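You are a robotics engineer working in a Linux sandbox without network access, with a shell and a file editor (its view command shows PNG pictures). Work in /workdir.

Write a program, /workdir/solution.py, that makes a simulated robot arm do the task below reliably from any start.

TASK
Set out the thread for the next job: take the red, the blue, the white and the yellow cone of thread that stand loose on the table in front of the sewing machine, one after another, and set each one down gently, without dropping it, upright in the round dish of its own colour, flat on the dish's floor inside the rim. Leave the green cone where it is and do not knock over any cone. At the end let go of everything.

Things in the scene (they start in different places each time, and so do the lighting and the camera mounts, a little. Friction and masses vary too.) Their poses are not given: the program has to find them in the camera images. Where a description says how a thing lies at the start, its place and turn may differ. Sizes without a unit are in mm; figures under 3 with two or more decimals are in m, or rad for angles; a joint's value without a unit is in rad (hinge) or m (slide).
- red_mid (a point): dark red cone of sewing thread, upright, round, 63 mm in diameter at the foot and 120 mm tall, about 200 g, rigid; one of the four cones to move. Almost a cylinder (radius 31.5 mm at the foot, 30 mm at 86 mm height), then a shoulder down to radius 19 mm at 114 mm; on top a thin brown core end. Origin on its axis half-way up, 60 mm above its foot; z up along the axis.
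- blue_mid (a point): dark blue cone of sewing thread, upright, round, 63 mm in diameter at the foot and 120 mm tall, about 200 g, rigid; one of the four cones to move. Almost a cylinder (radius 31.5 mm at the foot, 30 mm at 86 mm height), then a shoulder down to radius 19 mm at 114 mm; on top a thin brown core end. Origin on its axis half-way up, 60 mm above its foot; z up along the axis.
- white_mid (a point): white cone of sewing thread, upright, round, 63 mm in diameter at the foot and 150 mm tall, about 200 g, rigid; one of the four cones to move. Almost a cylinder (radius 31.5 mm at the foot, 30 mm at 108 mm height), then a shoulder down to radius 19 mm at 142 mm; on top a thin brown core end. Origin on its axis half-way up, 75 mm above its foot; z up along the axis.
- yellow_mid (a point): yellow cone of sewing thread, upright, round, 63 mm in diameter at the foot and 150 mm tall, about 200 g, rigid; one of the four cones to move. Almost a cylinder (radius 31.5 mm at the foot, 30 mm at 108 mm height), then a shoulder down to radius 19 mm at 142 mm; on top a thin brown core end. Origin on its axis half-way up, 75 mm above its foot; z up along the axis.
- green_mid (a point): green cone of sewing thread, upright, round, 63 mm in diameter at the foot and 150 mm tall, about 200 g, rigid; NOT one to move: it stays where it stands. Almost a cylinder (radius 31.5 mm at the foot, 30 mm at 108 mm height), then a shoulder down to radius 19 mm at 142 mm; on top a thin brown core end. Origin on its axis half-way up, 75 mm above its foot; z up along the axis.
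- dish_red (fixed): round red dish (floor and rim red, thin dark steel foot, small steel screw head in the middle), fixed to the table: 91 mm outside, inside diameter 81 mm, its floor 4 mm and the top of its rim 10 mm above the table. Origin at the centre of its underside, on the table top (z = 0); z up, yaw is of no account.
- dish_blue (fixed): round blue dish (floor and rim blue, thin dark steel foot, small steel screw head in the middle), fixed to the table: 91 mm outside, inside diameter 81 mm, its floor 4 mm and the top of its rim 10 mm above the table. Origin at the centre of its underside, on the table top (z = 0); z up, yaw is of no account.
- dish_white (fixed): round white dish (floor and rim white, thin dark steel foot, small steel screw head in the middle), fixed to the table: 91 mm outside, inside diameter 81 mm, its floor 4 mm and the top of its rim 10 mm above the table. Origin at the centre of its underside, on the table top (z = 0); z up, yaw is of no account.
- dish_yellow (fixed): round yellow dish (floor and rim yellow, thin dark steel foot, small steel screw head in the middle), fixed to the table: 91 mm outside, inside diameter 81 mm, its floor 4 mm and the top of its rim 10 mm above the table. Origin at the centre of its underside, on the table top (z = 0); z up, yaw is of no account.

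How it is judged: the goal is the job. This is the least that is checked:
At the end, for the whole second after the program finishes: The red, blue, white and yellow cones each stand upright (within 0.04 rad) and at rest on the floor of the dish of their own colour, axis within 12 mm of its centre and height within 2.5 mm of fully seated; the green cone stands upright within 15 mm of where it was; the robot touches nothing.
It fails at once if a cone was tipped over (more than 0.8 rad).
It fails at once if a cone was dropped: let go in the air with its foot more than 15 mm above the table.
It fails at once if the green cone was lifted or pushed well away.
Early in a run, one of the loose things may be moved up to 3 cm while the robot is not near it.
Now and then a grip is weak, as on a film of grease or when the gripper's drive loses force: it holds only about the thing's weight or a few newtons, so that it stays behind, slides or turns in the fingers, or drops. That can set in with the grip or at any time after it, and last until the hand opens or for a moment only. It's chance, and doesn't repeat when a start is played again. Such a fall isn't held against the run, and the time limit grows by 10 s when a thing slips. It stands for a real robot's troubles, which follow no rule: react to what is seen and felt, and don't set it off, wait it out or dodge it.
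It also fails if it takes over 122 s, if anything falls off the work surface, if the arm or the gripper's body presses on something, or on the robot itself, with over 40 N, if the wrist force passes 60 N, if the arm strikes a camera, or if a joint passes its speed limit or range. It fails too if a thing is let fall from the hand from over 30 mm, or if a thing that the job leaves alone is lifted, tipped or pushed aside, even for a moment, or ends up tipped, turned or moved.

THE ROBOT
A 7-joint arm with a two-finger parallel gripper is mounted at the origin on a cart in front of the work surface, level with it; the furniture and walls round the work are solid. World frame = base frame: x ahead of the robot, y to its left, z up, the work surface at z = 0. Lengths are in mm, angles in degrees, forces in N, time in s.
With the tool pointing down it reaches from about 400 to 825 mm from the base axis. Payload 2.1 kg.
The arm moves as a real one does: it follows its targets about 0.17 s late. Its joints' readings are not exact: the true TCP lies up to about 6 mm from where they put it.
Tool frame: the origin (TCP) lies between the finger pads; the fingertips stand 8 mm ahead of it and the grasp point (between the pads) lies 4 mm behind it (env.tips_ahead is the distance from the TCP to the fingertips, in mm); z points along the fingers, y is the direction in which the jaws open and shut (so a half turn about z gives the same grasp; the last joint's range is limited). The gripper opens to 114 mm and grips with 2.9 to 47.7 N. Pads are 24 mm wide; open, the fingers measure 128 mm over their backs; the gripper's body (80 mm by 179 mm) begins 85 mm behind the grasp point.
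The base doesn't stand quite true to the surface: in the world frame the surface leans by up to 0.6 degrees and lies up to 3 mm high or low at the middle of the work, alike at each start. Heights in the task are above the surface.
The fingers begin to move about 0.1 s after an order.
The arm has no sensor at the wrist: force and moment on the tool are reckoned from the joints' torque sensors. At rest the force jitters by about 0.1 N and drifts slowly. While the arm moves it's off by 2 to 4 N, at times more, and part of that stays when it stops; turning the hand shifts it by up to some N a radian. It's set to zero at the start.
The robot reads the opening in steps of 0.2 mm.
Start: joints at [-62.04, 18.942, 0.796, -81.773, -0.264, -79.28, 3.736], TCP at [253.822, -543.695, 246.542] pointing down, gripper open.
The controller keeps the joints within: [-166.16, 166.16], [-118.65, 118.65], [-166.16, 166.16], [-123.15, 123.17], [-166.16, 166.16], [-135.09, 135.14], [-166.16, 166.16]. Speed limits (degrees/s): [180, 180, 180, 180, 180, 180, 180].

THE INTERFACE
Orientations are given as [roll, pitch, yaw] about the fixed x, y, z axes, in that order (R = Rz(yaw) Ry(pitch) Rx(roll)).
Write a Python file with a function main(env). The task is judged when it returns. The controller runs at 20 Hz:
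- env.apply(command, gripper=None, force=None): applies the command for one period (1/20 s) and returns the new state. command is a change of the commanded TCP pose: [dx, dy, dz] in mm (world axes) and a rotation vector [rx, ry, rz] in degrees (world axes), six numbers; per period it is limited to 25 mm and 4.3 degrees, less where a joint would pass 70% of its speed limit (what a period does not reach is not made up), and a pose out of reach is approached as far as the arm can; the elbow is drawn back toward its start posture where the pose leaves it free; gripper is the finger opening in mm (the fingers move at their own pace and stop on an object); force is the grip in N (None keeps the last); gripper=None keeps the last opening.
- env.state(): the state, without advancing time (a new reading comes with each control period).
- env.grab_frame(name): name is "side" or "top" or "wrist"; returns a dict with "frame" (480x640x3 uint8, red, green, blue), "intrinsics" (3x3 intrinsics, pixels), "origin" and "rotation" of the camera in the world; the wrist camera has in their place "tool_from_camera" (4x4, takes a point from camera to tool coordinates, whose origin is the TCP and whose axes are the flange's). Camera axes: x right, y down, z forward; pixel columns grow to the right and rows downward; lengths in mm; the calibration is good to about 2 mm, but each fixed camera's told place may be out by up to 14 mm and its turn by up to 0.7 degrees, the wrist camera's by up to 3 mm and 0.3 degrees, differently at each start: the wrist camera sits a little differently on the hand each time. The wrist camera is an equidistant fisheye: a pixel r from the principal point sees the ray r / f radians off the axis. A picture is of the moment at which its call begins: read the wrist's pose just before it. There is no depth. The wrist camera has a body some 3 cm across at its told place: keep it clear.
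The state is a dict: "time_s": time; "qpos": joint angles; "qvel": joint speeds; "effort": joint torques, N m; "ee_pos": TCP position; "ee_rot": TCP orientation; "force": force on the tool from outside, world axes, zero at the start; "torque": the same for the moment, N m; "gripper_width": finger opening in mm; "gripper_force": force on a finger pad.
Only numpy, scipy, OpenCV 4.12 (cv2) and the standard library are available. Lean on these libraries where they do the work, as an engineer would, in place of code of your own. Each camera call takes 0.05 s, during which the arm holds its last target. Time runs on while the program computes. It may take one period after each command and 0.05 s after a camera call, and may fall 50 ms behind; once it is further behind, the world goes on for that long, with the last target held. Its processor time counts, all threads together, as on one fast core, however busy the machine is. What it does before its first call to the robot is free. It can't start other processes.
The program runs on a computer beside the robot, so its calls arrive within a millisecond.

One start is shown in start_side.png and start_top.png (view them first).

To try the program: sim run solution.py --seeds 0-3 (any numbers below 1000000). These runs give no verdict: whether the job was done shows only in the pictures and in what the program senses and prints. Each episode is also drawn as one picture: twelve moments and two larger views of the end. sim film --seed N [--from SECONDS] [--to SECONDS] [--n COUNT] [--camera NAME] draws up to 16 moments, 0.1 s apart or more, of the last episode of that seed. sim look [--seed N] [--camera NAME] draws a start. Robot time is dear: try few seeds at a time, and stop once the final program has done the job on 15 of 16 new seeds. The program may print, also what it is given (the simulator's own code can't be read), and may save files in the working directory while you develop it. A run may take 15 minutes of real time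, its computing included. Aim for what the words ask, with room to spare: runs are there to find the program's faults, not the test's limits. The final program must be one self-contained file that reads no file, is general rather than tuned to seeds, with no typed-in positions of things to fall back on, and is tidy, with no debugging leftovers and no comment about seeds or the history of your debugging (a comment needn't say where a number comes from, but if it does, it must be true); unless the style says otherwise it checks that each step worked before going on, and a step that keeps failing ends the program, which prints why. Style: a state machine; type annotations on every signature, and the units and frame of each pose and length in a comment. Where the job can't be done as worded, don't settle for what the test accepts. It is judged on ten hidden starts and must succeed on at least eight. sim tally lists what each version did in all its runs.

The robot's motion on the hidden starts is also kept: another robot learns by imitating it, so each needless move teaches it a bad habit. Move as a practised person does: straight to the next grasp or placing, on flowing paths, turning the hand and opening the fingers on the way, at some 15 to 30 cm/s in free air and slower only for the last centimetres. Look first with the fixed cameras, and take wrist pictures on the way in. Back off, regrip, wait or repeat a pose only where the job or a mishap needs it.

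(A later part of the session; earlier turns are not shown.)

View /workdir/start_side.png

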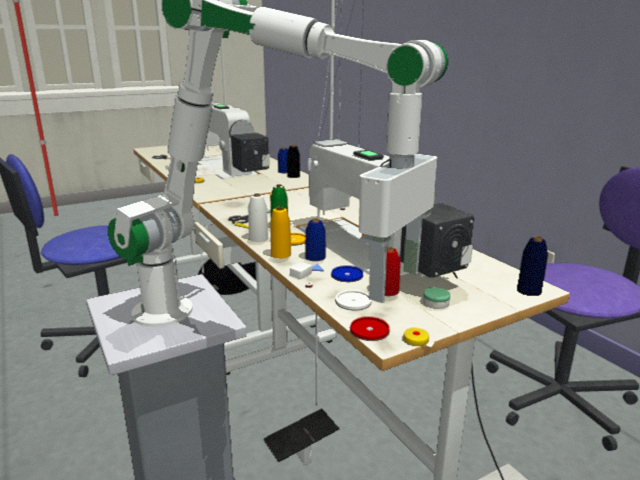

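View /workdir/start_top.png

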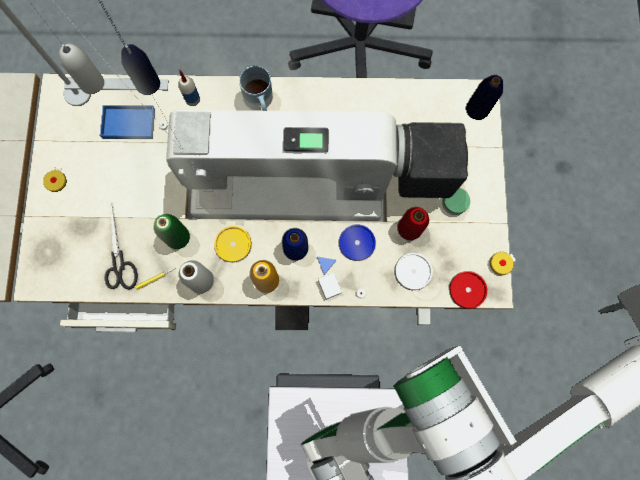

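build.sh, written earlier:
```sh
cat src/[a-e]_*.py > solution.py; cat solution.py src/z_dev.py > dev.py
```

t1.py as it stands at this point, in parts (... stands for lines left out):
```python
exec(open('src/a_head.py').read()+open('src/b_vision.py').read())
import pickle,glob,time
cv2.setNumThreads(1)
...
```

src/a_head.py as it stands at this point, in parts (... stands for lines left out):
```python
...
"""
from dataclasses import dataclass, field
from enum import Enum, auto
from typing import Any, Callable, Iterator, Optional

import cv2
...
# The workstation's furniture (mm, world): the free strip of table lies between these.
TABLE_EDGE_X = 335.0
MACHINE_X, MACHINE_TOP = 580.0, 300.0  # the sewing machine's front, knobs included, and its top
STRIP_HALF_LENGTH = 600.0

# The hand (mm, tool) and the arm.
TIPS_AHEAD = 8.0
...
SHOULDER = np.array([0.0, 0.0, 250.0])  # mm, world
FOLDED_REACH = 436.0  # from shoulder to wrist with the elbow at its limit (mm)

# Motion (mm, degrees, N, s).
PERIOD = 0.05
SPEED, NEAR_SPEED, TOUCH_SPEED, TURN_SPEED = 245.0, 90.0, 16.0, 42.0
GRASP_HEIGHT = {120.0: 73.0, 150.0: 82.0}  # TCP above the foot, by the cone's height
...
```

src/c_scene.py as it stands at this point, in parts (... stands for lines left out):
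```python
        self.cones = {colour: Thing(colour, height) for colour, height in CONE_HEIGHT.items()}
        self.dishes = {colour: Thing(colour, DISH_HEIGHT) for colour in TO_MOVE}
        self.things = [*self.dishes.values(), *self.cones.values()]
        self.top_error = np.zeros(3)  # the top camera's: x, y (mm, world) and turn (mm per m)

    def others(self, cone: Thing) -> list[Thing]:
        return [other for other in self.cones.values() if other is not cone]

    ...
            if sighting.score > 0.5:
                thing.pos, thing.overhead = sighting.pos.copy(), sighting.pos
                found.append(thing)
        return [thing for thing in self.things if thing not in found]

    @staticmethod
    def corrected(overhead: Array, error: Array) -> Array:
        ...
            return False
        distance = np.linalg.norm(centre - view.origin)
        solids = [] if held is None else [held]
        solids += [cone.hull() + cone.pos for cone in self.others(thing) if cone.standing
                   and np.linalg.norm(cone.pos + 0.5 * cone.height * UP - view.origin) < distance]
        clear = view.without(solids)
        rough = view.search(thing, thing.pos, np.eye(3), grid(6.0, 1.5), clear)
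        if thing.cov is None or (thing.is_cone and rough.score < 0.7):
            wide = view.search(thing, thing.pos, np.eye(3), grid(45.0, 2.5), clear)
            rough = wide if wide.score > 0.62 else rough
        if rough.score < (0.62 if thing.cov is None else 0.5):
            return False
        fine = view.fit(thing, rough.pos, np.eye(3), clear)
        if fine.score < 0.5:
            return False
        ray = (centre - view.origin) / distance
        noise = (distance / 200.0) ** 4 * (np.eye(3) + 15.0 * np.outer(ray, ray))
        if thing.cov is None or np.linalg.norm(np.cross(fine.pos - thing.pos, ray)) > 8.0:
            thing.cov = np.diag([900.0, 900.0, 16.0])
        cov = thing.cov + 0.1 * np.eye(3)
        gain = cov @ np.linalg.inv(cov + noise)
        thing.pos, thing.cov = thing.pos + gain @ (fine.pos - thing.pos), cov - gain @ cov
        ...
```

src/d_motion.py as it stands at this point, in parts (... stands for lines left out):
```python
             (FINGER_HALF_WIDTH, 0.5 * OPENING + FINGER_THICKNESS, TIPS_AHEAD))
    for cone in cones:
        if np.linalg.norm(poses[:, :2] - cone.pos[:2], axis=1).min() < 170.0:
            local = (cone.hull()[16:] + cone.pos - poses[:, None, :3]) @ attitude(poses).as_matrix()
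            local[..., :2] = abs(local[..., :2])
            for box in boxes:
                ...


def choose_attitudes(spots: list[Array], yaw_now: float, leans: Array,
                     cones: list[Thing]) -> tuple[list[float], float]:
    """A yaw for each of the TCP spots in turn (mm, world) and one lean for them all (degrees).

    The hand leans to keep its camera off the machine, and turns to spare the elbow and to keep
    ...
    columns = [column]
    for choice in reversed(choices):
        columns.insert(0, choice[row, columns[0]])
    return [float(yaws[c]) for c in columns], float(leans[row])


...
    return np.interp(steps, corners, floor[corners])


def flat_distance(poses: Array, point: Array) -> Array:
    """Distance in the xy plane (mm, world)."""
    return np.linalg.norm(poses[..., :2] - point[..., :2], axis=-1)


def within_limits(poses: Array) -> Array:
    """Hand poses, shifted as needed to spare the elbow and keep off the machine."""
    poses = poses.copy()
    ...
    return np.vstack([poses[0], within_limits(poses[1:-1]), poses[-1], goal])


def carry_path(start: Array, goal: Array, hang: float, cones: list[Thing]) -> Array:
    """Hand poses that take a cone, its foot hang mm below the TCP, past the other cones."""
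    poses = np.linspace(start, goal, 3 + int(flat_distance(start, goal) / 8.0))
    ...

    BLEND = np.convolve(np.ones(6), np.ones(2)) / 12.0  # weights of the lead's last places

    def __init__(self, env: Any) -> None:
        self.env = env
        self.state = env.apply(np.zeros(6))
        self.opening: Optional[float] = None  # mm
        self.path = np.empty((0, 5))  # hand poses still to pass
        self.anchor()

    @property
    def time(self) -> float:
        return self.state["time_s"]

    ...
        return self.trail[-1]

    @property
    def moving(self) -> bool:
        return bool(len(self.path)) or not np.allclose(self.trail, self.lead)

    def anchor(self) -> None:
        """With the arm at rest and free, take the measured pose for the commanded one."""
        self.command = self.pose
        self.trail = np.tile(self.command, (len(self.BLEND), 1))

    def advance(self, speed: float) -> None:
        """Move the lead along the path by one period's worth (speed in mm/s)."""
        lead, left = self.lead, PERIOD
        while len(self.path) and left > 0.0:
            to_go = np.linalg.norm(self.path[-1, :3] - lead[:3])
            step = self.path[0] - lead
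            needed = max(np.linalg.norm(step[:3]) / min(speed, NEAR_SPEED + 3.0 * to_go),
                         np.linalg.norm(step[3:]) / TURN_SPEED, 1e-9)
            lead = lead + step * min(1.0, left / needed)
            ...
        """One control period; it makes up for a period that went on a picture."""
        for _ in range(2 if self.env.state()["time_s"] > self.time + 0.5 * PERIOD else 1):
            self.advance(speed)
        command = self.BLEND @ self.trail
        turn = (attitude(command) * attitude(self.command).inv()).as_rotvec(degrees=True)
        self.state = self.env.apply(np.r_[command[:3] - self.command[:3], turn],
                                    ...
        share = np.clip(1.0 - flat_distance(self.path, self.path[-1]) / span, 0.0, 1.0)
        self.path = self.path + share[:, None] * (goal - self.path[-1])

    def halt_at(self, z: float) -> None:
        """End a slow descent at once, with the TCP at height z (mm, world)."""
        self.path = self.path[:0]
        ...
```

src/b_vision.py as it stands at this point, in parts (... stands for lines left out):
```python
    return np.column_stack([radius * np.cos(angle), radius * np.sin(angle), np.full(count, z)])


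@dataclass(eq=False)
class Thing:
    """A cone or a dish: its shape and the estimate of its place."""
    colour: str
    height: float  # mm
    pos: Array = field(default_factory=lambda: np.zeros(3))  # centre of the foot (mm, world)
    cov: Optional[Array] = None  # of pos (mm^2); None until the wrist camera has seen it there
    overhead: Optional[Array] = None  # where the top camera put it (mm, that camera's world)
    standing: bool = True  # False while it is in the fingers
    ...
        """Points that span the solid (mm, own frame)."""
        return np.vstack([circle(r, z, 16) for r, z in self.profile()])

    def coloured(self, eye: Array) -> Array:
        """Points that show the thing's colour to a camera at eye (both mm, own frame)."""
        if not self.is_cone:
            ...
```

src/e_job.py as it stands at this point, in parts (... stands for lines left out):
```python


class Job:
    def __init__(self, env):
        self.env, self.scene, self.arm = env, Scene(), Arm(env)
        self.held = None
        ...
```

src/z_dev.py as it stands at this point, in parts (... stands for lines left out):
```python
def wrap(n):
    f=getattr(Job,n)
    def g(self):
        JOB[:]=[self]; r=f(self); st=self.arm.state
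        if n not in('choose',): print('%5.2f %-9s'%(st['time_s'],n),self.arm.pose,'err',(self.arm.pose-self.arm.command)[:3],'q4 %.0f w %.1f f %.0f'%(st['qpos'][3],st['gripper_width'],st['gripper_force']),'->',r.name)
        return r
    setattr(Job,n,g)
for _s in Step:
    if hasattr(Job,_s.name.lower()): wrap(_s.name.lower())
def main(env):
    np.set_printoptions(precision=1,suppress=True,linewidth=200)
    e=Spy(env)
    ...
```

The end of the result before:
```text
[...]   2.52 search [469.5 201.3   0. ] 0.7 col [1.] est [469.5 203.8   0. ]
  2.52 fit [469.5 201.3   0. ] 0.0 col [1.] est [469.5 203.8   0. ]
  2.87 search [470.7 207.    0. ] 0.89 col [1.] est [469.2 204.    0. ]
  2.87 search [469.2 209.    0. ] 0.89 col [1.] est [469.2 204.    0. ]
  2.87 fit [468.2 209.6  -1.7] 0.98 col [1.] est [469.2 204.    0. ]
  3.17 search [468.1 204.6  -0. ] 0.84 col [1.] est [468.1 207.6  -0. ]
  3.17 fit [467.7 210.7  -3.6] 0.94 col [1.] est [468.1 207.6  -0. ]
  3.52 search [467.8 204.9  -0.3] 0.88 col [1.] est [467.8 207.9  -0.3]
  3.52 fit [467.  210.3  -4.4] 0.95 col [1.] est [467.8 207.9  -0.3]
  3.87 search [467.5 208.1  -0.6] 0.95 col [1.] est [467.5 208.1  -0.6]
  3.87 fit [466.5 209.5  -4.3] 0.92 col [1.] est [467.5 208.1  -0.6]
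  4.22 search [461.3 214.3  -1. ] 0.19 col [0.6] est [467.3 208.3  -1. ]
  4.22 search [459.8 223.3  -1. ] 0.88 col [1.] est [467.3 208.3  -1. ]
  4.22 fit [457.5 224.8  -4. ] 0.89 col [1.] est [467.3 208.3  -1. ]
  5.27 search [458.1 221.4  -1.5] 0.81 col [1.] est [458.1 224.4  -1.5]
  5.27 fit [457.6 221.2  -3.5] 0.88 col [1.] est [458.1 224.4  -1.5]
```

```bash
cd /workdir; python3 - <<'E'
import re
def sub(p,*prs):
    s=open(p).read()
    for a,b in zip(prs[::2],prs[1::2]):
        assert a in s,a
        s=s.replace(a,b)
    open(p,'w').write(s)
def between(p,a,b,new):
    s=open(p).read();i=s.index(a);j=s.index(b,i) if b else len(s);open(p,'w').write(s[:i]+new+s[j:])
between('src/a_head.py','\n# Motion (mm',None,'''START_POSE = np.array([253.822, -543.695, 246.542, -65.0, 0.0])  # the first commanded hand pose

# Motion.
PERIOD = 0.05  # s
MAX_SHIFT, MAX_TURN = 24.5, 4.2  # per period (mm, degrees)
SPEED, NEAR_SPEED, LIFT_SPEED, TOUCH_SPEED = 245.0, 80.0, 110.0, 18.0  # mm/s
TURN_SPEED = 60.0  # degrees/s
GRASP_HEIGHTS = {120.0: (60.0, 74.0), 150.0: (77.0,)}  # TCP above the foot, by cone height (mm)
LEANS = np.arange(0.0, 23.0, 2.0)  # degrees
OPENING, SHUT = 102.0, 50.0  # of the fingers (mm)
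SQUEEZE = 2.0  # how much further the fingers may close once they hold a cone (mm)
GRIP_FORCE, TOUCH_FORCE = 12.0, 3.5  # N
TRAVEL_Z = 190.0  # of the empty hand's TCP (mm, world)
CARRY_Z = 34.0  # of a carried cone's foot: over the dishes and the small tools (mm, world)
PASSING_DISTANCE = 84.0  # between the axes of a carried and a standing cone (mm)
HOVER = 6.0  # a cone's foot above its seat when the hand starts to feel for it (mm)
SEATED_WITHIN = 9.5  # of the dish's centre (mm)
MAX_TRIES = 6  # for each cone
''')
sub('src/a_head.py','STRIP_HALF_LENGTH = 600.0','STRIP_HALF_LENGTH = 600.0\nMACHINE_BED_X = 545.0  # where the recess for the machine\'s bed begins','Any, Callable, Iterator, Optional','Any, Optional')
sub('src/c_scene.py','(distance / 200.0) ** 4 * (np.eye(3) + 15.0','(distance / 260.0) ** 4 * (np.eye(3) + 6.0',
'thing.cov + 0.1 * np.eye(3)','thing.cov + np.diag([0.1, 0.1, 0.2])',
'''(mm per m)
''','''(mm per m)
        self.bare = np.empty((0, 3))  # spots with nothing on them (mm, the top camera's world)
''',
'''        return [thing for thing in self.things if thing not in found]
''','''        spots = grid(STRIP_HALF_LENGTH, 12.0)
        margin = CONE_RADIUS + 6.0
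        spots = spots[(spots[:, 0] > TABLE_EDGE_X + margin) & (spots[:, 0] < MACHINE_BED_X - margin)]
        pixels = view.project(spots)
        mm_per_pixel = np.linalg.norm(spots - view.origin, axis=1) / view.focal
        plain = 255 - cv2.Canny(view.image.astype(np.uint8), 50, 100)
        room = view.sample(cv2.distanceTransform(plain, cv2.DIST_L2, 5), pixels[None])[0]
        self.bare = spots[room * mm_per_pixel > margin]
        return [thing for thing in self.things if thing not in found]

    def free_spots(self, cone: Thing) -> Array:
        """Places where a cone's foot can stand: bare table and empty dishes (mm, world)."""
        dishes = np.array([dish.pos for dish in self.dishes.values()])
        bare = self.corrected(self.bare, self.top_error) + dishes[:, 2].mean() * UP
        bare = bare[flat_distance(bare[:, None], dishes).min(1) > DISH_RADIUS + CONE_RADIUS + 5.0]
        spots = np.vstack([bare, dishes + DISH_FLOOR * UP, *self.vacated])
        others = np.array([other.pos for other in self.others(cone)])
        spots = spots[flat_distance(spots[:, None], others).min(1) > PASSING_DISTANCE]
        return np.vstack([spots, cone.pos])
''','''        self.bare = np.empty''','''        self.vacated: list[Array] = []  # where cones stood before they were lifted (mm, world)
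        self.bare = np.empty''')
sub('src/d_motion.py','''def flat_distance(poses: Array, point: Array) -> Array:
    """Distance in the xy plane (mm, world)."""
    return np.linalg.norm(poses[..., :2] - point[..., :2], axis=-1)


''','')
sub('src/b_vision.py','''@dataclass(eq=False)
class Thing''','''def flat_distance(a: Array, b: Array) -> Array:
    """Distance in the xy plane between points or hand poses (mm, world)."""
    return np.linalg.norm(a[..., :2] - b[..., :2], axis=-1)


@dataclass(eq=False)
class Thing''')
sub('src/d_motion.py','cones: list[Thing]) -> tuple[list[float], float]:\n    """A yaw for each of the TCP spots in turn (mm, world) and one lean for them all (degrees).','cones: list[Thing]) -> tuple[float, list[Array]]:\n    """The cost and the hand poses for visiting TCP spots (mm, world) with one of the leans.',
'    return [float(yaws[c]) for c in columns], float(leans[row])','    return float(total.min()), [np.r_[spot, yaws[c], leans[row]] for spot, c in zip(spots, columns)]')
between('src/d_motion.py','def carry_path','\n\n# -----','''def carry_path(start: Array, goal: Array, foot: Array, cones: list[Thing]) -> Array:
    """Hand poses that take a cone, its foot at foot (mm, tool), round or over the other cones.

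    Of a family of gentle bends it takes the one with the least way to go, climbing included.
    """
    length = flat_distance(start, goal)
    line = np.linspace(start, goal, 3 + int(length / 8.0))
    to_foot = attitude(line).apply(foot)
    line[:, 2] = CARRY_Z - to_foot[:, 2]
    sideways = np.r_[np.cross(UP, goal[:3] - start[:3]) / (length + 1e-6), 0.0, 0.0]
    waves = np.sin(np.outer([1, 2, 3], np.linspace(0.0, np.pi, len(line))))
    sizes = np.stack(np.meshgrid(np.linspace(-1.0, 1.0, 21), np.linspace(-0.6, 0.6, 11),
                                 np.linspace(-0.3, 0.3, 5)), -1).reshape(-1, 3)
    routes = line + (min(110.0, 0.35 * length) * sizes @ waves)[..., None] * sideways
    shift, radius = routes - line, np.linalg.norm(routes[..., :2], axis=2)
    elbow = elbow_gap(line) + 0.9 * (radius - np.linalg.norm(line[:, :2], axis=1))
    machine = machine_gap(line) - shift[..., 0]
    table = routes[..., 0] - TABLE_EDGE_X - CONE_RADIUS
    cost = flat_distance(routes[:, 1:], routes[:, :-1]).sum(1) + 0.2 * abs(shift).max((1, 2))
    for gap in (elbow, machine, table):
        cost += 60.0 * np.maximum(min(5.0, gap[0, 0], gap[0, -1]) - gap.min(1), 0.0)
    climb = np.zeros(routes.shape[:2])
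    for cone in cones:
        distance = flat_distance(routes[..., :3] + to_foot, cone.pos)
        allowed = np.minimum(PASSING_DISTANCE, np.minimum(
            distance[0, 0] - 1.0 + 0.2 * flat_distance(line, start),
            distance[0, -1] - 1.0 + 0.2 * flat_distance(line, goal)))
        over = cone.pos[2] + cone.height + 18.0 - CARRY_Z
        climb = np.maximum(climb, np.where(distance < allowed, over, 0.0))
    best = (cost + 2.0 * climb.max(1)).argmin()
    poses, floor = routes[best], line[:, 2] + climb[best]
    floor[0] = max(floor[0], start[2])
    poses[:, 2] = arch(floor)
    return np.vstack([poses, goal])
''')
between('src/d_motion.py','    def __init__(self, env','    @property','''    def __init__(self, env: Any) -> None:
        self.env = env
        self.state = env.state()
        self.opening: Optional[float] = None  # mm
        self.path = np.empty((0, 5))  # hand poses still to pass
        self.command = START_POSE  # the commanded hand pose
        self.trail = np.tile(self.command, (len(self.BLEND), 1))  # the lead's last hand poses

''')
between('src/d_motion.py','    @property\n    def moving','    def advance','''    @property
    def moving(self) -> bool:
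        return bool(len(self.path)) or not np.allclose(self.command, self.lead, atol=0.3)

''')
sub('src/d_motion.py','NEAR_SPEED + 3.0 * to_go','NEAR_SPEED + 2.2 * to_go')
between('src/d_motion.py','        command = self.BLEND','        turn =','''        change = self.BLEND @ self.trail - self.command
        command = self.command + change / max(1.0, np.linalg.norm(change[:3]) / MAX_SHIFT,
                                              np.linalg.norm(change[3:]) / MAX_TURN)
''')
between('src/d_motion.py','    def halt_at',None,'''    def halt(self, z: Optional[float] = None) -> None:
        """Stop at the commanded pose, or at height z (mm, world) above or below it."""
        self.path = self.path[:0]
        self.trail[:] = self.command
        if z is not None:
            self.trail[:, 2] = z
''')
open('ed.py','w').write('''def sub(p,*prs):
    s=open(p).read()
    for a,b in zip(prs[::2],prs[1::2]):
        assert a in s,a
        s=s.replace(a,b)
    open(p,'w').write(s)
def between(p,a,b,new):
    s=open(p).read();i=s.index(a);j=s.index(b,i) if b else len(s);open(p,'w').write(s[:i]+new+s[j:])
''')
E
cat > src/e_job.py <<'E'


# ---------------------------------------------------------------------------------- the job

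class Hold:
    """How a cone sits in the fingers, as the wrist camera sees it."""

    def __init__(self, cone: Thing, state: dict) -> None:
        tcp, rot = tool_frame(state)
        self.cone = cone
        self.foot = (cone.pos - tcp) @ rot  # mm, tool
        self.rot = rot.T @ cone.rot  # tool from own frame
        self.width = state["gripper_width"]  # at the grip (mm)
        self.first: Optional[tuple[float, float]] = None  # depth and lean when first seen

    @property
    def depth(self) -> float:
        """The TCP's height above the foot (mm, own frame)."""
        return float(-self.foot @ self.rot[:, 2])

    @property
    def lean(self) -> float:
        """The hand's lean at which the cone is upright (degrees)."""
        return float(np.degrees(np.arctan2(self.rot[0, 2], -self.rot[2, 2])))

    def watch(self, view: View, state: dict) -> Array:
        """Follow the cone in a wrist picture and return its solid (mm, world)."""
        tcp, rot = tool_frame(state)
        pos, turn = tcp + rot @ self.foot, rot @ self.rot
        slides = np.stack(np.meshgrid(np.arange(-3.0, 3.1, 1.5), [-1.5, 0.0, 1.5],
                                      np.arange(-36.0, 21.0, 1.5)), -1).reshape(-1, 3)
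        rough = view.search(self.cone, pos, turn, slides @ [rot[:, 0], rot[:, 1], turn[:, 2]],
                            view.clear)
        fine = view.fit(self.cone, rough.pos, turn, view.clear, tilt_play=2.5)
        if fine.score > 0.45:
            self.foot, self.rot = (fine.pos - tcp) @ rot, rot.T @ fine.rot
            self.first = self.first or (self.depth, self.lean)
        return (self.cone.hull() @ self.rot.T + self.foot) @ rot.T + tcp

    def narrowing(self, state: dict) -> float:
        """How far the fingers have closed since the grip (mm): the cone tapers upward."""
        return self.width - state["gripper_width"]

    def lost(self, state: dict) -> bool:
        return self.narrowing(state) > SQUEEZE - 0.3

    def slipping(self, state: dict) -> bool:
        shifted = self.first is not None and (self.depth - self.first[0] > 4.5
                                              or abs(self.lean - self.first[1]) > 4.0)
        return shifted or self.narrowing(state) > 0.5 or state["gripper_force"] < 0.4 * GRIP_FORCE


class Step(Enum):
    SURVEY = auto()
    CHOOSE = auto()
    REACH = auto()
    GRIP = auto()
    CARRY = auto()
    RESCUE = auto()
    SET_DOWN = auto()
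    RELEASE = auto()
    FIND = auto()
    WITHDRAW = auto()
    DONE = auto()


class Job:
    """The state machine: each step's method does it, checks it and returns the next step."""

    def __init__(self, env: Any) -> None:
        self.env, self.scene, self.arm = env, Scene(), Arm(env)
        self.mount_error = np.zeros(3)  # of the wrist camera (mm, tool)
        self.cone = self.scene.cones[TO_MOVE[0]]  # the one being worked on
        self.hold: Optional[Hold] = None
        self.seat = np.zeros(3)  # where the held cone's foot is to go (mm, world)
        self.tries = dict.fromkeys(TO_MOVE, 0)
        self.trouble = "it did not end up in its dish"
        self.pictured_at = -np.inf  # s

    def run(self) -> None:
        steps = {Step.SURVEY: self.survey, Step.CHOOSE: self.choose, Step.REACH: self.reach,
                 Step.GRIP: self.grip, Step.CARRY: self.carry, Step.RESCUE: self.rescue,
                 Step.SET_DOWN: self.set_down, Step.RELEASE: self.release, Step.FIND: self.find,
                 Step.WITHDRAW: self.withdraw}
        step = Step.SURVEY
        while step is not Step.DONE:
            step = steps[step]()

    def report(self, trouble: str) -> None:
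        self.trouble = trouble
        print(f"{self.arm.time:.1f} s, {self.cone.name}: {trouble}")

    def wrist_picture(self) -> tuple[View, dict]:
        state = self.env.state()
        self.pictured_at = state["time_s"]
        return wrist_view(self.env.grab_frame("wrist"), state, self.mount_error), state

    def look(self, interval: float = 0.0) -> bool:
        """Update everything from a wrist picture, unless the last is under interval (s) old."""
        if interval and self.arm.time - self.pictured_at < interval - 0.5 * PERIOD:
            return False
        view, state = self.wrist_picture()
        solid = self.hold.watch(view, state) if self.hold else None
        for thing in self.scene.things:
            if thing.standing and self.scene.sight(view, thing, solid):
                thing.seen_at = self.pictured_at
        self.scene.align()
        return True

    def seated(self, cone: Thing) -> bool:
        dish = self.scene.dishes[cone.colour]
        return bool(flat_distance(cone.pos, dish.pos) < SEATED_WITHIN and cone.rot[2, 2] > 0.999)

    def dish_seat(self) -> Array:
        """The centre of the floor of the present cone's dish (mm, world)."""
        return self.scene.dishes[self.cone.colour].pos + DISH_FLOOR * UP

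    def cone_places(self) -> Array:
        """Of all the cones (mm, world)."""
        return np.array([cone.pos for cone in self.scene.cones.values()])

    def hover_pose(self, yaw: float, lean: float) -> Array:
        """The hand pose that has the held cone's foot just above its seat."""
        pose = np.r_[self.seat + HOVER * UP, yaw, lean]
        pose[:3] -= attitude(pose).apply(self.hold.foot)
        return pose

    def head_for_seat(self, lean: float) -> None:
        """Lay the path that takes the held cone to its seat, with the hand at lean (degrees)."""
        arm, others = self.arm, self.scene.others(self.cone)
        goal = self.hover_pose(arm.lead[3], lean)
        if flat_distance(arm.lead, goal) < 12.0:
            arm.path = goal[None]
            return
        _, (place,) = choose_attitudes([goal[:3] - HOVER * UP], arm.lead[3], goal[4:], others)
        arm.path = carry_path(arm.lead, self.hover_pose(*place[3:]), self.hold.foot, others)

    def head_for_cone(self) -> None:
        """Lay the path to a grasp of the cone that will also do at its dish."""
        arm, cone = self.arm, self.cone
        options = []
        for height in GRASP_HEIGHTS[cone.height]:
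            spots = [cone.pos + height * cone.rot[:, 2], self.dish_seat() + height * UP]
            cost, poses = choose_attitudes(spots, arm.lead[3], LEANS, self.scene.others(cone))
            options.append((cost + height, poses[0]))
        goal = min(options, key=lambda option: option[0])[1]
        if flat_distance(arm.lead, goal) > 12.0:
            arm.path = reach_path(arm.lead, goal, list(self.scene.cones.values()))
        else:
            arm.path = goal[None]

    def rise(self, z: float) -> None:
        """Lift the empty hand straight up to z (mm, world), looking on the way."""
        arm = self.arm
        arm.path = np.r_[arm.lead[:2], max(z, arm.lead[2]), arm.lead[3:]][None]
        while arm.moving:
            arm.step()
            self.look(0.3)

    def survey(self) -> Step:
        """Find the cones and dishes with the top camera, and check the wrist camera's mount."""
        for _ in range(3):
            missing = self.scene.survey(fixed_view(self.env.grab_frame("top")))
            if not missing:
                state = self.env.state()
                self.mount_error = find_mount_error(self.env.grab_frame("wrist"), state)
                return Step.CHOOSE
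        raise JobFailed("cannot find the " + ", the ".join(thing.name for thing in missing))

    def choose(self) -> Step:
        """Take on the first cone that is not in its dish."""
        for colour in TO_MOVE:
            if not self.seated(self.scene.cones[colour]):
                self.cone = self.scene.cones[colour]
                self.tries[colour] += 1
                if self.tries[colour] > MAX_TRIES:
                    raise JobFailed(f"{MAX_TRIES} tries at the {self.cone.name}; {self.trouble}")
                return Step.REACH
        return Step.WITHDRAW

    def reach(self) -> Step:
        """Bring the open fingers round the cone, watching it all the way in."""
        arm, cone = self.arm, self.cone
        arm.opening = OPENING
        self.head_for_cone()
        planned_for, aimed_at = self.cone_places(), cone.pos
        while arm.moving:
            arm.step()
            if not len(arm.path):
                continue
            near = flat_distance(arm.pose, cone.pos) < 150.0
            if not self.look(0.2 if near else 0.4):
                continue
            if flat_distance(self.cone_places(), planned_for).max() > 6.0:
                if flat_distance(arm.lead, aimed_at) < 20.0 and flat_distance(aimed_at, cone.pos) > 6:
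                    arm.halt()
                self.head_for_cone()
                planned_for = self.cone_places()
            else:
                arm.retarget(arm.path[-1] + np.r_[cone.pos - aimed_at, 0.0, 0.0])
            aimed_at = cone.pos
            if flat_distance(arm.pose, cone.pos) < 70.0 and arm.time - cone.seen_at > 0.35:
                self.report("it does not show where it should be")
                return Step.FIND
        return Step.GRIP

    def grip(self) -> Step:
        """Close the fingers, and meanwhile see from above whether another cone was moved."""
        arm, cone = self.arm, self.cone
        arm.opening = SHUT
        arm.step()
        self.scene.recheck(fixed_view(self.env.grab_frame("top")),
                           [c for c in self.scene.others(cone) if c.overhead is not None])
        for _ in range(24):
            width = arm.state["gripper_width"]
            arm.step()
            firm = arm.state["gripper_force"] > 0.8 * GRIP_FORCE
            if firm and width - arm.state["gripper_width"] < 0.3:
                break
        if not firm or abs(arm.state["gripper_width"] - 2.0 * SHOULDER_RADIUS) > 5.0:
            self.report("the fingers have no firm hold of it")
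            return Step.RELEASE
        self.hold = Hold(cone, arm.state)
        # Fingers that went on closing would squeeze a sliding cone out by its shoulder.
        arm.opening = self.hold.width - SQUEEZE
        cone.standing, cone.overhead = False, None
        self.scene.vacated.append(cone.pos)
        self.look()
        return Step.CARRY

    def carry(self) -> Step:
        """Lift the cone and take it to just above its dish's floor, minding the grip."""
        arm, hold = self.arm, self.hold
        lean = hold.lean if abs(hold.lean - arm.lead[4]) > 2.5 else arm.lead[4]
        self.seat = self.dish_seat()
        self.head_for_seat(lean)
        planned_for, narrowing, lifted_z = self.cone_places(), 0.1, arm.lead[2] + 25.0
        while len(arm.path):
            arm.step(LIFT_SPEED if arm.lead[2] < lifted_z else SPEED)
            suspect = hold.narrowing(arm.state) > narrowing
            if len(arm.path) and self.look(0.1 if suspect else 0.25):
                narrowing = max(narrowing, hold.narrowing(arm.state) + 0.1)
                self.seat = self.dish_seat()
                goal = self.hover_pose(*arm.path[-1, 3:])
                if max(flat_distance(self.cone_places(), planned_for).max(),
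                       flat_distance(goal, arm.path[-1])) > 6.0:
                    self.head_for_seat(lean)
                    planned_for = self.cone_places()
                else:
                    arm.retarget(goal)
            if hold.slipping(arm.state):
                self.report("it slips in the fingers")
                return Step.RESCUE
        return Step.SET_DOWN

    def rescue(self) -> Step:
        """Take a slipping cone down to the nearest place where it can stand."""
        arm, hold = self.arm, self.hold
        if flat_distance(arm.command, self.cone.pos) < 40.0:
            arm.halt()
        spots = self.scene.free_spots(self.cone)
        poses = np.column_stack([spots + hold.depth * UP, np.tile(arm.lead[3:], (len(spots), 1))])
        gap = np.min([machine_gap(poses), elbow_gap(poses),
                      cone_gap(poses, self.scene.others(self.cone)) - 5.0], axis=0)
        cost = flat_distance(spots, arm.lead) + 5.0 * np.maximum(-gap, 0.0)
        cost[flat_distance(spots, self.dish_seat()) < 1.0] -= 40.0
        cost[flat_distance(spots, self.cone.pos) < 1.0] -= 20.0
        self.seat = spots[cost.argmin()]
        self.head_for_seat(arm.lead[4])
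        while len(arm.path):
            if hold.lost(arm.state):
                self.report("it has left the fingers")
                arm.halt()
                return Step.RELEASE
            arm.step()
            if len(arm.path) and self.look(0.15):
                yaw, lean = arm.path[-1, 3:]
                if abs(hold.lean - lean) > 4.0:
                    lean = np.clip(hold.lean, -LEANS[-1], LEANS[-1])
                arm.retarget(within_limits(self.hover_pose(yaw, lean)[None])[0])
        return Step.SET_DOWN

    def set_down(self) -> Step:
        """Lower the cone until its seat is felt to bear it."""
        arm, hold = self.arm, self.hold
        hover = arm.lead
        arm.path = hover[None] - [0.0, 0.0, HOVER + 12.0, 0.0, 0.0]
        forces: list[float] = []  # upward (N)
        while arm.moving and not hold.lost(arm.state):
            arm.step(TOUCH_SPEED)
            forces.append(arm.state["force"][2])
            slow = len(forces) > 6 and arm.pose[2] < hover[2] + 6.0
            if slow and forces[-1] - np.percentile(forces[:-1], 35) > TOUCH_FORCE:
                break
        arm.halt(arm.pose[2] - 1.0)
        arm.step()
        self.look()
        tcp, rot = tool_frame(arm.state)
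        height = (tcp + rot @ hold.foot - self.seat)[2]
        if height > 8.0 and not hold.lost(arm.state):
            self.report(f"its foot stopped {height:.0f} mm above its seat")
            self.tries[self.cone.colour] += 1
            if self.tries[self.cone.colour] > MAX_TRIES:
                raise JobFailed(f"the {self.cone.name} cannot be set down; {self.trouble}")
            self.rise(arm.lead[2] + CARRY_Z)
            return Step.CARRY
        return Step.RELEASE

    def release(self) -> Step:
        """Open the fingers and see that the cone stands."""
        arm, cone = self.arm, self.cone
        if self.hold:
            tcp, rot = tool_frame(arm.state)
            cone.pos = np.r_[(tcp + rot @ self.hold.foot)[:2], self.seat[2]]
            cone.rot, cone.cov, cone.standing = np.eye(3), np.diag([25.0, 25.0, 9.0]), True
            self.hold = None
        arm.opening = OPENING
        for _ in range(60):
            arm.step()
            if arm.state["gripper_width"] > 2.0 * CONE_RADIUS + 5.0:
                break
        else:
            raise JobFailed("the fingers do not open")
        self.look()
        return Step.CHOOSE if cone.seen_at == self.pictured_at else Step.FIND

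    def find(self) -> Step:
        """Look for a cone that is not where it was thought to be."""
        arm, cone = self.arm, self.cone
        arm.halt()
        for z in (TRAVEL_Z, TRAVEL_Z + 100.0):
            self.rise(z)
            self.look()
            if cone.seen_at == self.pictured_at or self.scene.hunt(self.wrist_picture()[0], cone):
                cone.seen_at = self.pictured_at
                return Step.CHOOSE
        raise JobFailed(f"the {cone.name} is nowhere to be seen standing")

    def withdraw(self) -> Step:
        """Lift the hand clear, and go back to work if a cone turns out not to be seated."""
        self.rise(TRAVEL_Z)
        done = all(self.seated(self.scene.cones[colour]) for colour in TO_MOVE)
        return Step.DONE if done else Step.CHOOSE


def main(env: Any) -> None:
    cv2.setNumThreads(1)
    try:
        Job(env).run()
    except JobFailed as reason:
        print(f"Stopped: {reason}")
    else:
        print("The four cones stand in their dishes.")
E
python3 - <<'E'
from ed import *
sub('src/b_vision.py','    cov: Optional','    rot: Array = field(default_factory=lambda: np.eye(3))  # world from own frame\n    cov: Optional')
s=open('src/c_scene.py').read();i=s.index('    def sight');t=s[i:]
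t=t.replace('thing.pos, np.eye(3)','thing.pos, thing.rot').replace('rough.pos, np.eye(3)','rough.pos, thing.rot').replace('cone.hull() + cone.pos','cone.solid()')
t+='''
    def hunt(self, view: View, cone: Thing) -> bool:
        """Search a wrist picture widely for a cone, which may stand askew on something."""
        clear = view.without([other.solid() for other in self.others(cone)])
        rough = max((view.search(cone, cone.pos + tile, np.eye(3), grid(30.0, 2.5), clear)
                     for tile in grid(120.0, 60.0)), key=lambda sighting: sighting.score)
        centre = rough.pos + 0.7 * cone.height * UP
        tilts = Rotation.from_rotvec(grid(12.0, 6.0), degrees=True).as_matrix()
        rough = max((view.search(cone, centre - 0.7 * cone.height * rot[:, 2], rot, grid(12.0, 1.5),
                                 clear) for rot in tilts), key=lambda sighting: sighting.score)
        fine = view.fit(cone, rough.pos, rough.rot, clear, tilt_play=2.5)
        if rough.score < 0.6 or fine.score < 0.5:
            return False
        cone.pos, cone.cov, cone.overhead = fine.pos, np.diag([25.0, 25.0, 16.0]), None
        cone.rot = fine.rot if fine.rot[2, 2] < np.cos(np.radians(3.5)) else np.eye(3)
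        return True
'''
open('src/c_scene.py','w').write(s[:i]+t)
sub('src/b_vision.py','    def coloured(','''    def solid(self) -> Array:
        """Points that span the solid where it stands (mm, world)."""
        return self.hull() @ self.rot.T + self.pos

    def coloured(''')
sub('src/d_motion.py','cone.hull()[16:] + cone.pos','cone.solid()[16:]')
sub('src/z_dev.py','def main(env)','''_w=Hold.watch
H=[]
def w(s,v,st):
    f=s.foot;r=_w(s,v,st);H.append('%.0f/%.0f/%.1f'%(s.depth,s.lean,s.narrowing(st))+('?' if f is s.foot else ''));return r
Hold.watch=w
def main(env)''',"'->',r.name)","'->',r.name,*(['foot',self.hold.foot,'seat',self.seat] if n=='set_down' else []),*H,*(['zmax %.0f'%max(l[2]['ee_pos'][2] for l in self.env.L[k:])] if n=='carry' else []));H.clear()","JOB[:]=[self];","JOB[:]=[self];k=len(self.env.L);","('choose',)","('choose','survey','withdraw') and not(n=='reach' and r is Step.GRIP) and not (n=='release' and r is Step.CHOOSE)")
E
sh build.sh; sim run dev.py --seeds 0-3
```

```text
seed 0: stopped at 24.90 s: the program stopped with an error, or used up its computing time (24.9 s, 0.75 s of it while the program computed)
  peaks (forces smoothed over 0.04 s; joint_speed as a share of its limit): {'wrist_N': 11.46, 'joint_speed': 0.28}
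  printed:
    Traceback (most recent call last):
      File "/workdir/dev.py", line 1089, in main
        pickle.dump((e.L,e.F),open(n,'wb'))
        ~~~~~~~~~~~^^^^^^^^^^^^^^^^^^^^^^^^
    OSError: [Errno 27] File too large
     3.95 grip      [ 495.9 -185.6   59.7    0.     7.9] err [-1.2 -0.3 -0.6] q4 -114 w 60.0 f 12 -> CARRY 60/8/0.0
     5.30 carry     [ 385.7 -301.6   93.9   -0.3    8.2] err [ 7.3  2.7 14.1] q4 -115 w 60.0 f 12 -> SET_DOWN 60/8/0.0 60/8/0.0 60/8/0.0 60/8/0.0 60/8/0.0 zmax 96
     6.00 set_down  [ 377.9 -305.9   63.2   -0.1    8.1] err [-0.3 -1.4  0.9] q4 -116 w 60.0 f 12 -> RELEASE foot [-7.8 -1.4 59.3] seat [ 379.  -303.2    2.8] 60/8/0.0
    11.25 grip      [517.8 476.5  58.5   0.   13.9] err [-0.7 -1.8 -1.4] q4 -92 w 60.0 f 12 -> CARRY 59/14/0.0
    12.60 carry     [421.4 352.8  91.6   0.1  14.1] err [ 8.  10.9 12.2] q4 -113 w 60.0 f 12 -> SET_DOWN 59/14/0.0 59/14/0.0 59/14/0.0 59/14/0.0 58/14/0.0 zmax 95
    13.35 set_down  [414.3 341.7  61.6   0.3  14.2] err [1.2 0.1 0.9] q4 -116 w 60.0 f 12 -> RELEASE foot [-13.6  -1.1  56.6] seat [414.  342.7   3.2] 58/14/0.0
    16.00 grip      [396.  182.5  77.3 -10.    4. ] err [ 0.2 -0.3  0.3] q4 -120 w 60.0 f 12 -> CARRY 77/4/0.0
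    18.45 carry     [492.1 -55.8 120.8 -14.9   4.3] err [-1.3  6.3 25.6] q4 -108 w 60.0 f 12 -> SET_DOWN 78/4/0.0 78/4/0.0 77/4/0.0 77/4/0.0 77/4/0.0 77/4/0.0 77/4/0.0 78/4/0.0 78/4/0.0 zmax 244
    18.90 set_down  [494.7 -62.1  81.8 -14.9   4.1] err [ 1.2 -0.2  0.9] q4 -110 w 60.0 f 12 -> RELEASE foot [-5.6 -1.2 76.9] seat [493.6 -60.8  -2.5] 77/4/0.0
    21.60 grip      [446.3 105.2  76.8 -10.    8. ] err [ 0.4 -0.8  0.4] q4 -120 w 59.8 f 12 -> CARRY 78/8/0.0
    22.95 carry     [498.3 248.8 106.6  -0.3   8. ] err [-3.7 -6.7 11.6] q4 -106 w 59.8 f 12 -> SET_DOWN 78/8/0.0 77/8/0.0 78/8/0.0 78/8/0.0 78/8/0.0 zmax 113
    23.70 set_down  [503.3 255.3  81.1   0.    8.2] err [1.5 0.  1. ] q4 -106 w 59.8 f 12 -> RELEASE foot [-11.4  -1.1  77.3] seat [501.6 256.6   2.5] 78/8/0.0
    The four cones stand in their dishes.
    mount [ 1.2 -1.6 -0. ] red [-0.6 -1.5  5.3] blue [0.5 2.  7.2] white [ 1.1 -0.  12.4] yellow [0.  0.7 4.8]
    d/run_201588.pkl
seed 1: stopped at 30.14 s: the program stopped with an error, or used up its computing time (30.14 s, 0.74 s of it while the program computed)
  peaks (forces smoothed over 0.04 s; joint_speed as a share of its limit): {'wrist_N': 11.24, 'joint_speed': 0.6}
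  printed:
    Traceback (most recent call last):
      File "/workdir/dev.py", line 1089, in main
        pickle.dump((e.L,e.F),open(n,'wb'))
        ~~~~~~~~~~~^^^^^^^^^^^^^^^^^^^^^^^^
    OSError: [Errno 27] File too large
     3.89 grip      [ 432.1 -167.1   59.1  -85.    20. ] err [-0.8  0.3 -0.2] q4 -123 w 60.0 f 12 -> CARRY 60/20/0.0
    4.3 s, red cone: it slips in the fingers
     4.29 carry     [ 431.4 -167.8   68.2  -84.7   20. ] err [ -3.4   0.  -17.3] q4 -122 w 59.8 f 12 -> RESCUE 60/20/0.0 65/20/0.2 zmax 68
     4.69 rescue    [ 434.4 -168.9   82.   -83.6   20.1] err [ 0.6 -0.6  1.6] q4 -121 w 59.0 f 12 -> SET_DOWN 81/20/1.0 83/20/1.0
     5.34 set_down  [ 433.8 -168.4   83.4  -83.3   20.1] err [-0.1  0.5  0.4] q4 -121 w 58.8 f 12 -> RELEASE foot [-30.3  -0.4  78.5] seat [ 432.9 -167.3   -0.7] 84/20/1.2
     6.69 grip      [ 433.8 -167.1   59.5  -90.    20. ] err [ 0.1 -0.   0.1] q4 -121 w 60.0 f 12 -> CARRY 60/20/0.0
     8.79 carry     [ 530.3 -195.3   87.2   -5.4   19.5] err [-10.5   1.1  12.8] q4 -116 w 60.0 f 12 -> SET_DOWN 60/20/0.0 60/20/0.0 60/20/0.0 60/20/0.0 60/20/0.0 60/20/0.0 60/20/0.0 60/20/0.0 zmax 96
     9.44 set_down  [ 539.5 -196.3   63.5   -2.8   20.3] err [-1.   0.   0.9] q4 -116 w 60.0 f 12 -> RELEASE foot [-20.9  -0.7  56.1] seat [ 540.2 -195.6    0.8] 60/20/0.0
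    12.64 grip      [482.5  90.9  59.3  -2.3  12. ] err [-3.6  0.4 -0.1] q4 -122 w 59.2 f 12 -> CARRY 60/12/0.0
    15.24 carry     [501.6 432.4 100.6  -2.6  11.8] err [-6.  -6.6 20.6] q4 -93 w 59.2 f 12 -> SET_DOWN 60/12/0.0 60/12/0.0 60/12/0.0 60/12/0.0 60/12/0.0 60/12/0.0 60/12/0.0 60/12/0.0 60/12/0.0 60/12/0.0 zmax 228
    15.94 set_down  [506.4 439.4  63.7  -2.2  12.2] err [-1.   0.2  0.9] q4 -94 w 59.2 f 12 -> RELEASE foot [-8.6 -0.5 59.4] seat [511.5 439.7   2.4] 60/12/0.0
    19.99 grip      [472.8 -53.1  76.9  -2.5   0. ] err [-2.7  0.8  0.4] q4 -111 w 59.8 f 12 -> CARRY 76/0/0.0
    21.59 carry     [401.7 160.6 108.4  -2.4   0.4] err [ 3.2 -6.9 13.7] q4 -116 w 59.8 f 12 -> SET_DOWN 76/0/0.0 77/0/0.0 77/0/0.0 76/0/0.0 76/0/0.0 76/0/0.0 zmax 112
    22.09 set_down  [395.3 169.4  80.3  -2.4  -0. ] err [-3.   1.4  0.9] q4 -118 w 59.8 f 12 -> RELEASE foot [ 3.4 -1.4 75.9] seat [402.  169.4  -0.7] 76/0/0.0
    24.69 grip      [399.4 311.8  75.7  -2.6  -0. ] err [-3.   0.1  0.3] q4 -108 w 60.0 f 12 -> CARRY 77/0/0.0
    28.29 carry     [ 382.1 -291.4  113.6   -2.1    0. ] err [-3.2 13.  16.4] q4 -106 w 60.0 f 12 -> SET_DOWN 76/-0/0.0 77/-0/0.0 76/0/0.0 77/-0/0.0 77/-0/0.0 77/0/0.0 77/0/0.0 76/-0/0.0 77/-0/0.0 76/-0/0.0 76/-0/0.0 76/-0/0.0 77/-0/0.0 77/-0/0.0 zmax 250
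    28.94 set_down  [ 382.9 -304.1   79.7   -2.3   -0.1] err [-2.7  0.9  0.9] q4 -108 w 60.0 f 12 -> RELEASE foot [ 2.7 -1.5 76.6] seat [ 388.3 -303.6    0.9] 77/-0/0.0
    The four cones stand in their dishes.
    mount [ 2.  2. -0.] red [ 1.8 -1.2  7.7] blue [-1.  -0.7  7.5] white [-3.   1.3 10.7] yellow [-2.9 -1.3  7.1]
    d/run_191514.pkl
seed 2: stopped at 28.13 s: the program stopped with an error, or used up its computing time (28.13 s, 0.73 s of it while the program computed)
  peaks (forces smoothed over 0.04 s; joint_speed as a share of its limit): {'wrist_N': 10.69, 'joint_speed': 0.29}
  printed:
    Traceback (most recent call last):
      File "/workdir/dev.py", line 1089, in main
        pickle.dump((e.L,e.F),open(n,'wb'))
        ~~~~~~~~~~~^^^^^^^^^^^^^^^^^^^^^^^^
    OSError: [Errno 27] File too large
     4.33 grip      [ 509.5 -106.8   56.9    0.2   11.9] err [-1.7 -0.2 -0.9] q4 -119 w 60.2 f 12 -> CARRY 58/12/0.0
     5.48 carry     [ 497.3 -214.7   88.2   -9.3   12. ] err [ 0.1  8.2 12. ] q4 -113 w 60.2 f 12 -> SET_DOWN 59/12/0.0 59/12/0.0 58/12/0.0 58/12/0.0 zmax 94
     6.13 set_down  [ 498.4 -224.6   60.8  -10.1   12.2] err [ 1.2 -1.6  0.9] q4 -113 w 60.2 f 12 -> RELEASE foot [-11.2  -0.8  57.3] seat [ 498.6 -222.5    0.7] 58/12/0.0
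     8.53 grip      [ 410.8 -288.9   58.3    0.     0.1] err [ 0.5 -0.3  0.2] q4 -110 w 59.8 f 12 -> CARRY 60/0/0.0
    12.03 carry     [390.3 309.9  97.6  -0.3   0.2] err [  1.5 -12.6  15.6] q4 -112 w 59.8 f 12 -> SET_DOWN 60/-0/0.0 60/0/0.0 60/0/0.0 60/0/0.0 60/0/0.0 59/0/0.0 59/0/0.0 60/0/0.0 59/0/0.0 60/0/0.0 60/0/0.0 60/0/0.0 60/0/0.0 zmax 227
    12.88 set_down  [389.  323.1  61.8   0.2   0.1] err [ 0.6 -0.4  0.9] q4 -112 w 59.8 f 12 -> RELEASE foot [-0.  -0.9 59.6] seat [388.2 324.5   4. ] 60/-0/0.0
    15.93 grip      [499.1 107.1  75.9  -0.3   8. ] err [ 0.4 -1.   0.3] q4 -114 w 60.0 f 12 -> CARRY 76/8/0.0
    17.18 carry     [497.3 243.1 107.1   0.1   8.1] err [-0.4 -9.6 13.4] q4 -107 w 60.0 f 12 -> SET_DOWN 76/8/0.0 77/8/0.0 77/8/0.0 77/8/0.0 zmax 112
    17.68 set_down  [499.4 253.8  79.9   0.2   8.2] err [1.9 0.8 1. ] q4 -107 w 60.0 f 12 -> RELEASE foot [-11.2  -0.3  75.9] seat [497.4 253.4  -2.6] 77/8/0.0
    21.23 grip      [ 415.3 -118.2   75.3    0.1    0.1] err [ 0.5 -0.2  0.4] q4 -116 w 59.8 f 12 -> CARRY 77/0/0.0
    21.6 s, yellow cone: it slips in the fingers
    21.63 carry     [ 410.2 -116.7   82.9   -0.2   -0.7] err [ -4.3  -4.4 -18.8] q4 -116 w 59.6 f 12 -> RESCUE 76/0/0.0 83/0/0.2 zmax 83
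    21.93 rescue    [ 415.5 -113.    98.    -0.     0.1] err [-0.2  4.2  3. ] q4 -115 w 59.4 f 12 -> SET_DOWN 99/-0/0.4
    23.18 set_down  [ 418.5 -119.6   86.4   -0.1    0.2] err [ 0.8 -0.9  0.3] q4 -115 w 59.6 f 12 -> RELEASE foot [-4.5 -0.9 88.3] seat [ 414.8 -118.1   -2. ] 88/0/0.2
    24.43 grip      [ 414.4 -118.5   75.2    0.3    0. ] err [0.2 0.2 0.1] q4 -116 w 59.8 f 12 -> CARRY 77/0/0.0
    26.28 carry     [405.2 158.  106.4  -0.    0.2] err [ 0.5 -7.4 13.7] q4 -116 w 59.8 f 12 -> SET_DOWN 76/0/0.0 76/0/0.0 77/0/0.0 76/0/0.0 77/0/0.0 76/0/0.0 77/0/0.0 zmax 113
    26.93 set_down  [405.  165.7  78.9  -0.    0. ] err [0.4 0.4 1. ] q4 -117 w 59.8 f 12 -> RELEASE foot [ 0.1 -0.7 75.9] seat [404.4 166.    0.4] 76/0/0.0
    The four cones stand in their dishes.
    mount [ 2.1 -1.3 -0. ] red [ 0.3 -1.7  8.5] blue [2.  0.4 2.2] white [ 2.8  1.4 10.8] yellow [0.4 0.5 5.5]
    d/run_184647.pkl
seed 3: ran (18.31 s, 1.06 s of it while the program computed)
  peaks (forces smoothed over 0.04 s; joint_speed as a share of its limit): {'wrist_N': 7.47, 'joint_speed': 0.26}
  printed:
     3.90 grip      [ 396.  -137.    59.6    0.    -0.1] err [-1.2 -0.1 -0.4] q4 -122 w 60.0 f 12 -> CARRY 60/-0/0.0
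     5.05 carry     [ 463.4 -225.6   92.4    9.     0.3] err [-5.5  9.8 12.8] q4 -107 w 60.0 f 12 -> SET_DOWN 60/-0/0.0 61/-0/0.0 60/-0/0.0 61/-0/0.0 zmax 96
     5.70 set_down  [ 470.  -236.8   64.1   10.     0.1] err [ 0.8 -1.2  0.9] q4 -107 w 60.0 f 12 -> RELEASE foot [ 0.4 -0.6 60.1] seat [ 469.5 -234.9    1.1] 60/-0/0.0
     5.95 release   [ 470.1 -236.4   63.5   10.     0.1] err [ 0.9 -0.8  0.4] q4 -107 w 68.3 f 0 -> FIND
     6.95 find      [ 469.4 -235.7  183.2   10.     0. ] err [ 0.2 -0.1 -6.8] q4 -99 w 102.0 f 0 -> CHOOSE
     9.60 grip      [485.   89.3  75.    5.   10. ] err [-0.9 -0.6 -0.4] q4 -120 w 59.2 f 12 -> CARRY 75/10/0.0
    12.10 carry     [501.9 382.8 120.5   0.3  10. ] err [-1.8 -9.7 21.4] q4 -97 w 59.2 f 12 -> SET_DOWN 75/10/0.0 75/10/0.0 75/10/0.0 75/10/0.0 75/10/0.0 75/10/0.0 75/10/0.0 75/10/0.0 75/10/0.0 zmax 244
    12.80 set_down  [505.5 392.5  79.3   0.   10.2] err [ 1.8 -0.8  0.9] q4 -97 w 59.2 f 12 -> RELEASE foot [-11.1   0.7  73.9] seat [503.7 394.    3.6] 75/9/0.0
    14.8 s, white cone: it does not show where it should be
    14.85 reach     [400.7 162.5 158.8  -0.1   1. ] err [ 9.4  9.6 35.5] q4 -113 w 102.0 f 0 -> FIND
    Stopped: the white cone is nowhere to be seen standing
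    mount [-0.8 -0.2 -0. ] red [ 0.5 -1.3  7.6] blue [ 2.5 -1.4  6.4] white [  -2.8 -163.6    9.1] yellow [-24.9 259.3   1.8]
    d/run_198994.pkl
seed 0 drawn, picture: /workdir/pics/film_10_0.png
seed 1 drawn, picture: /workdir/pics/film_10_1.png
seed 2 drawn, picture: /workdir/pics/film_10_2.png
seed 3 drawn, picture: /workdir/pics/film_10_3.png
4 run
```

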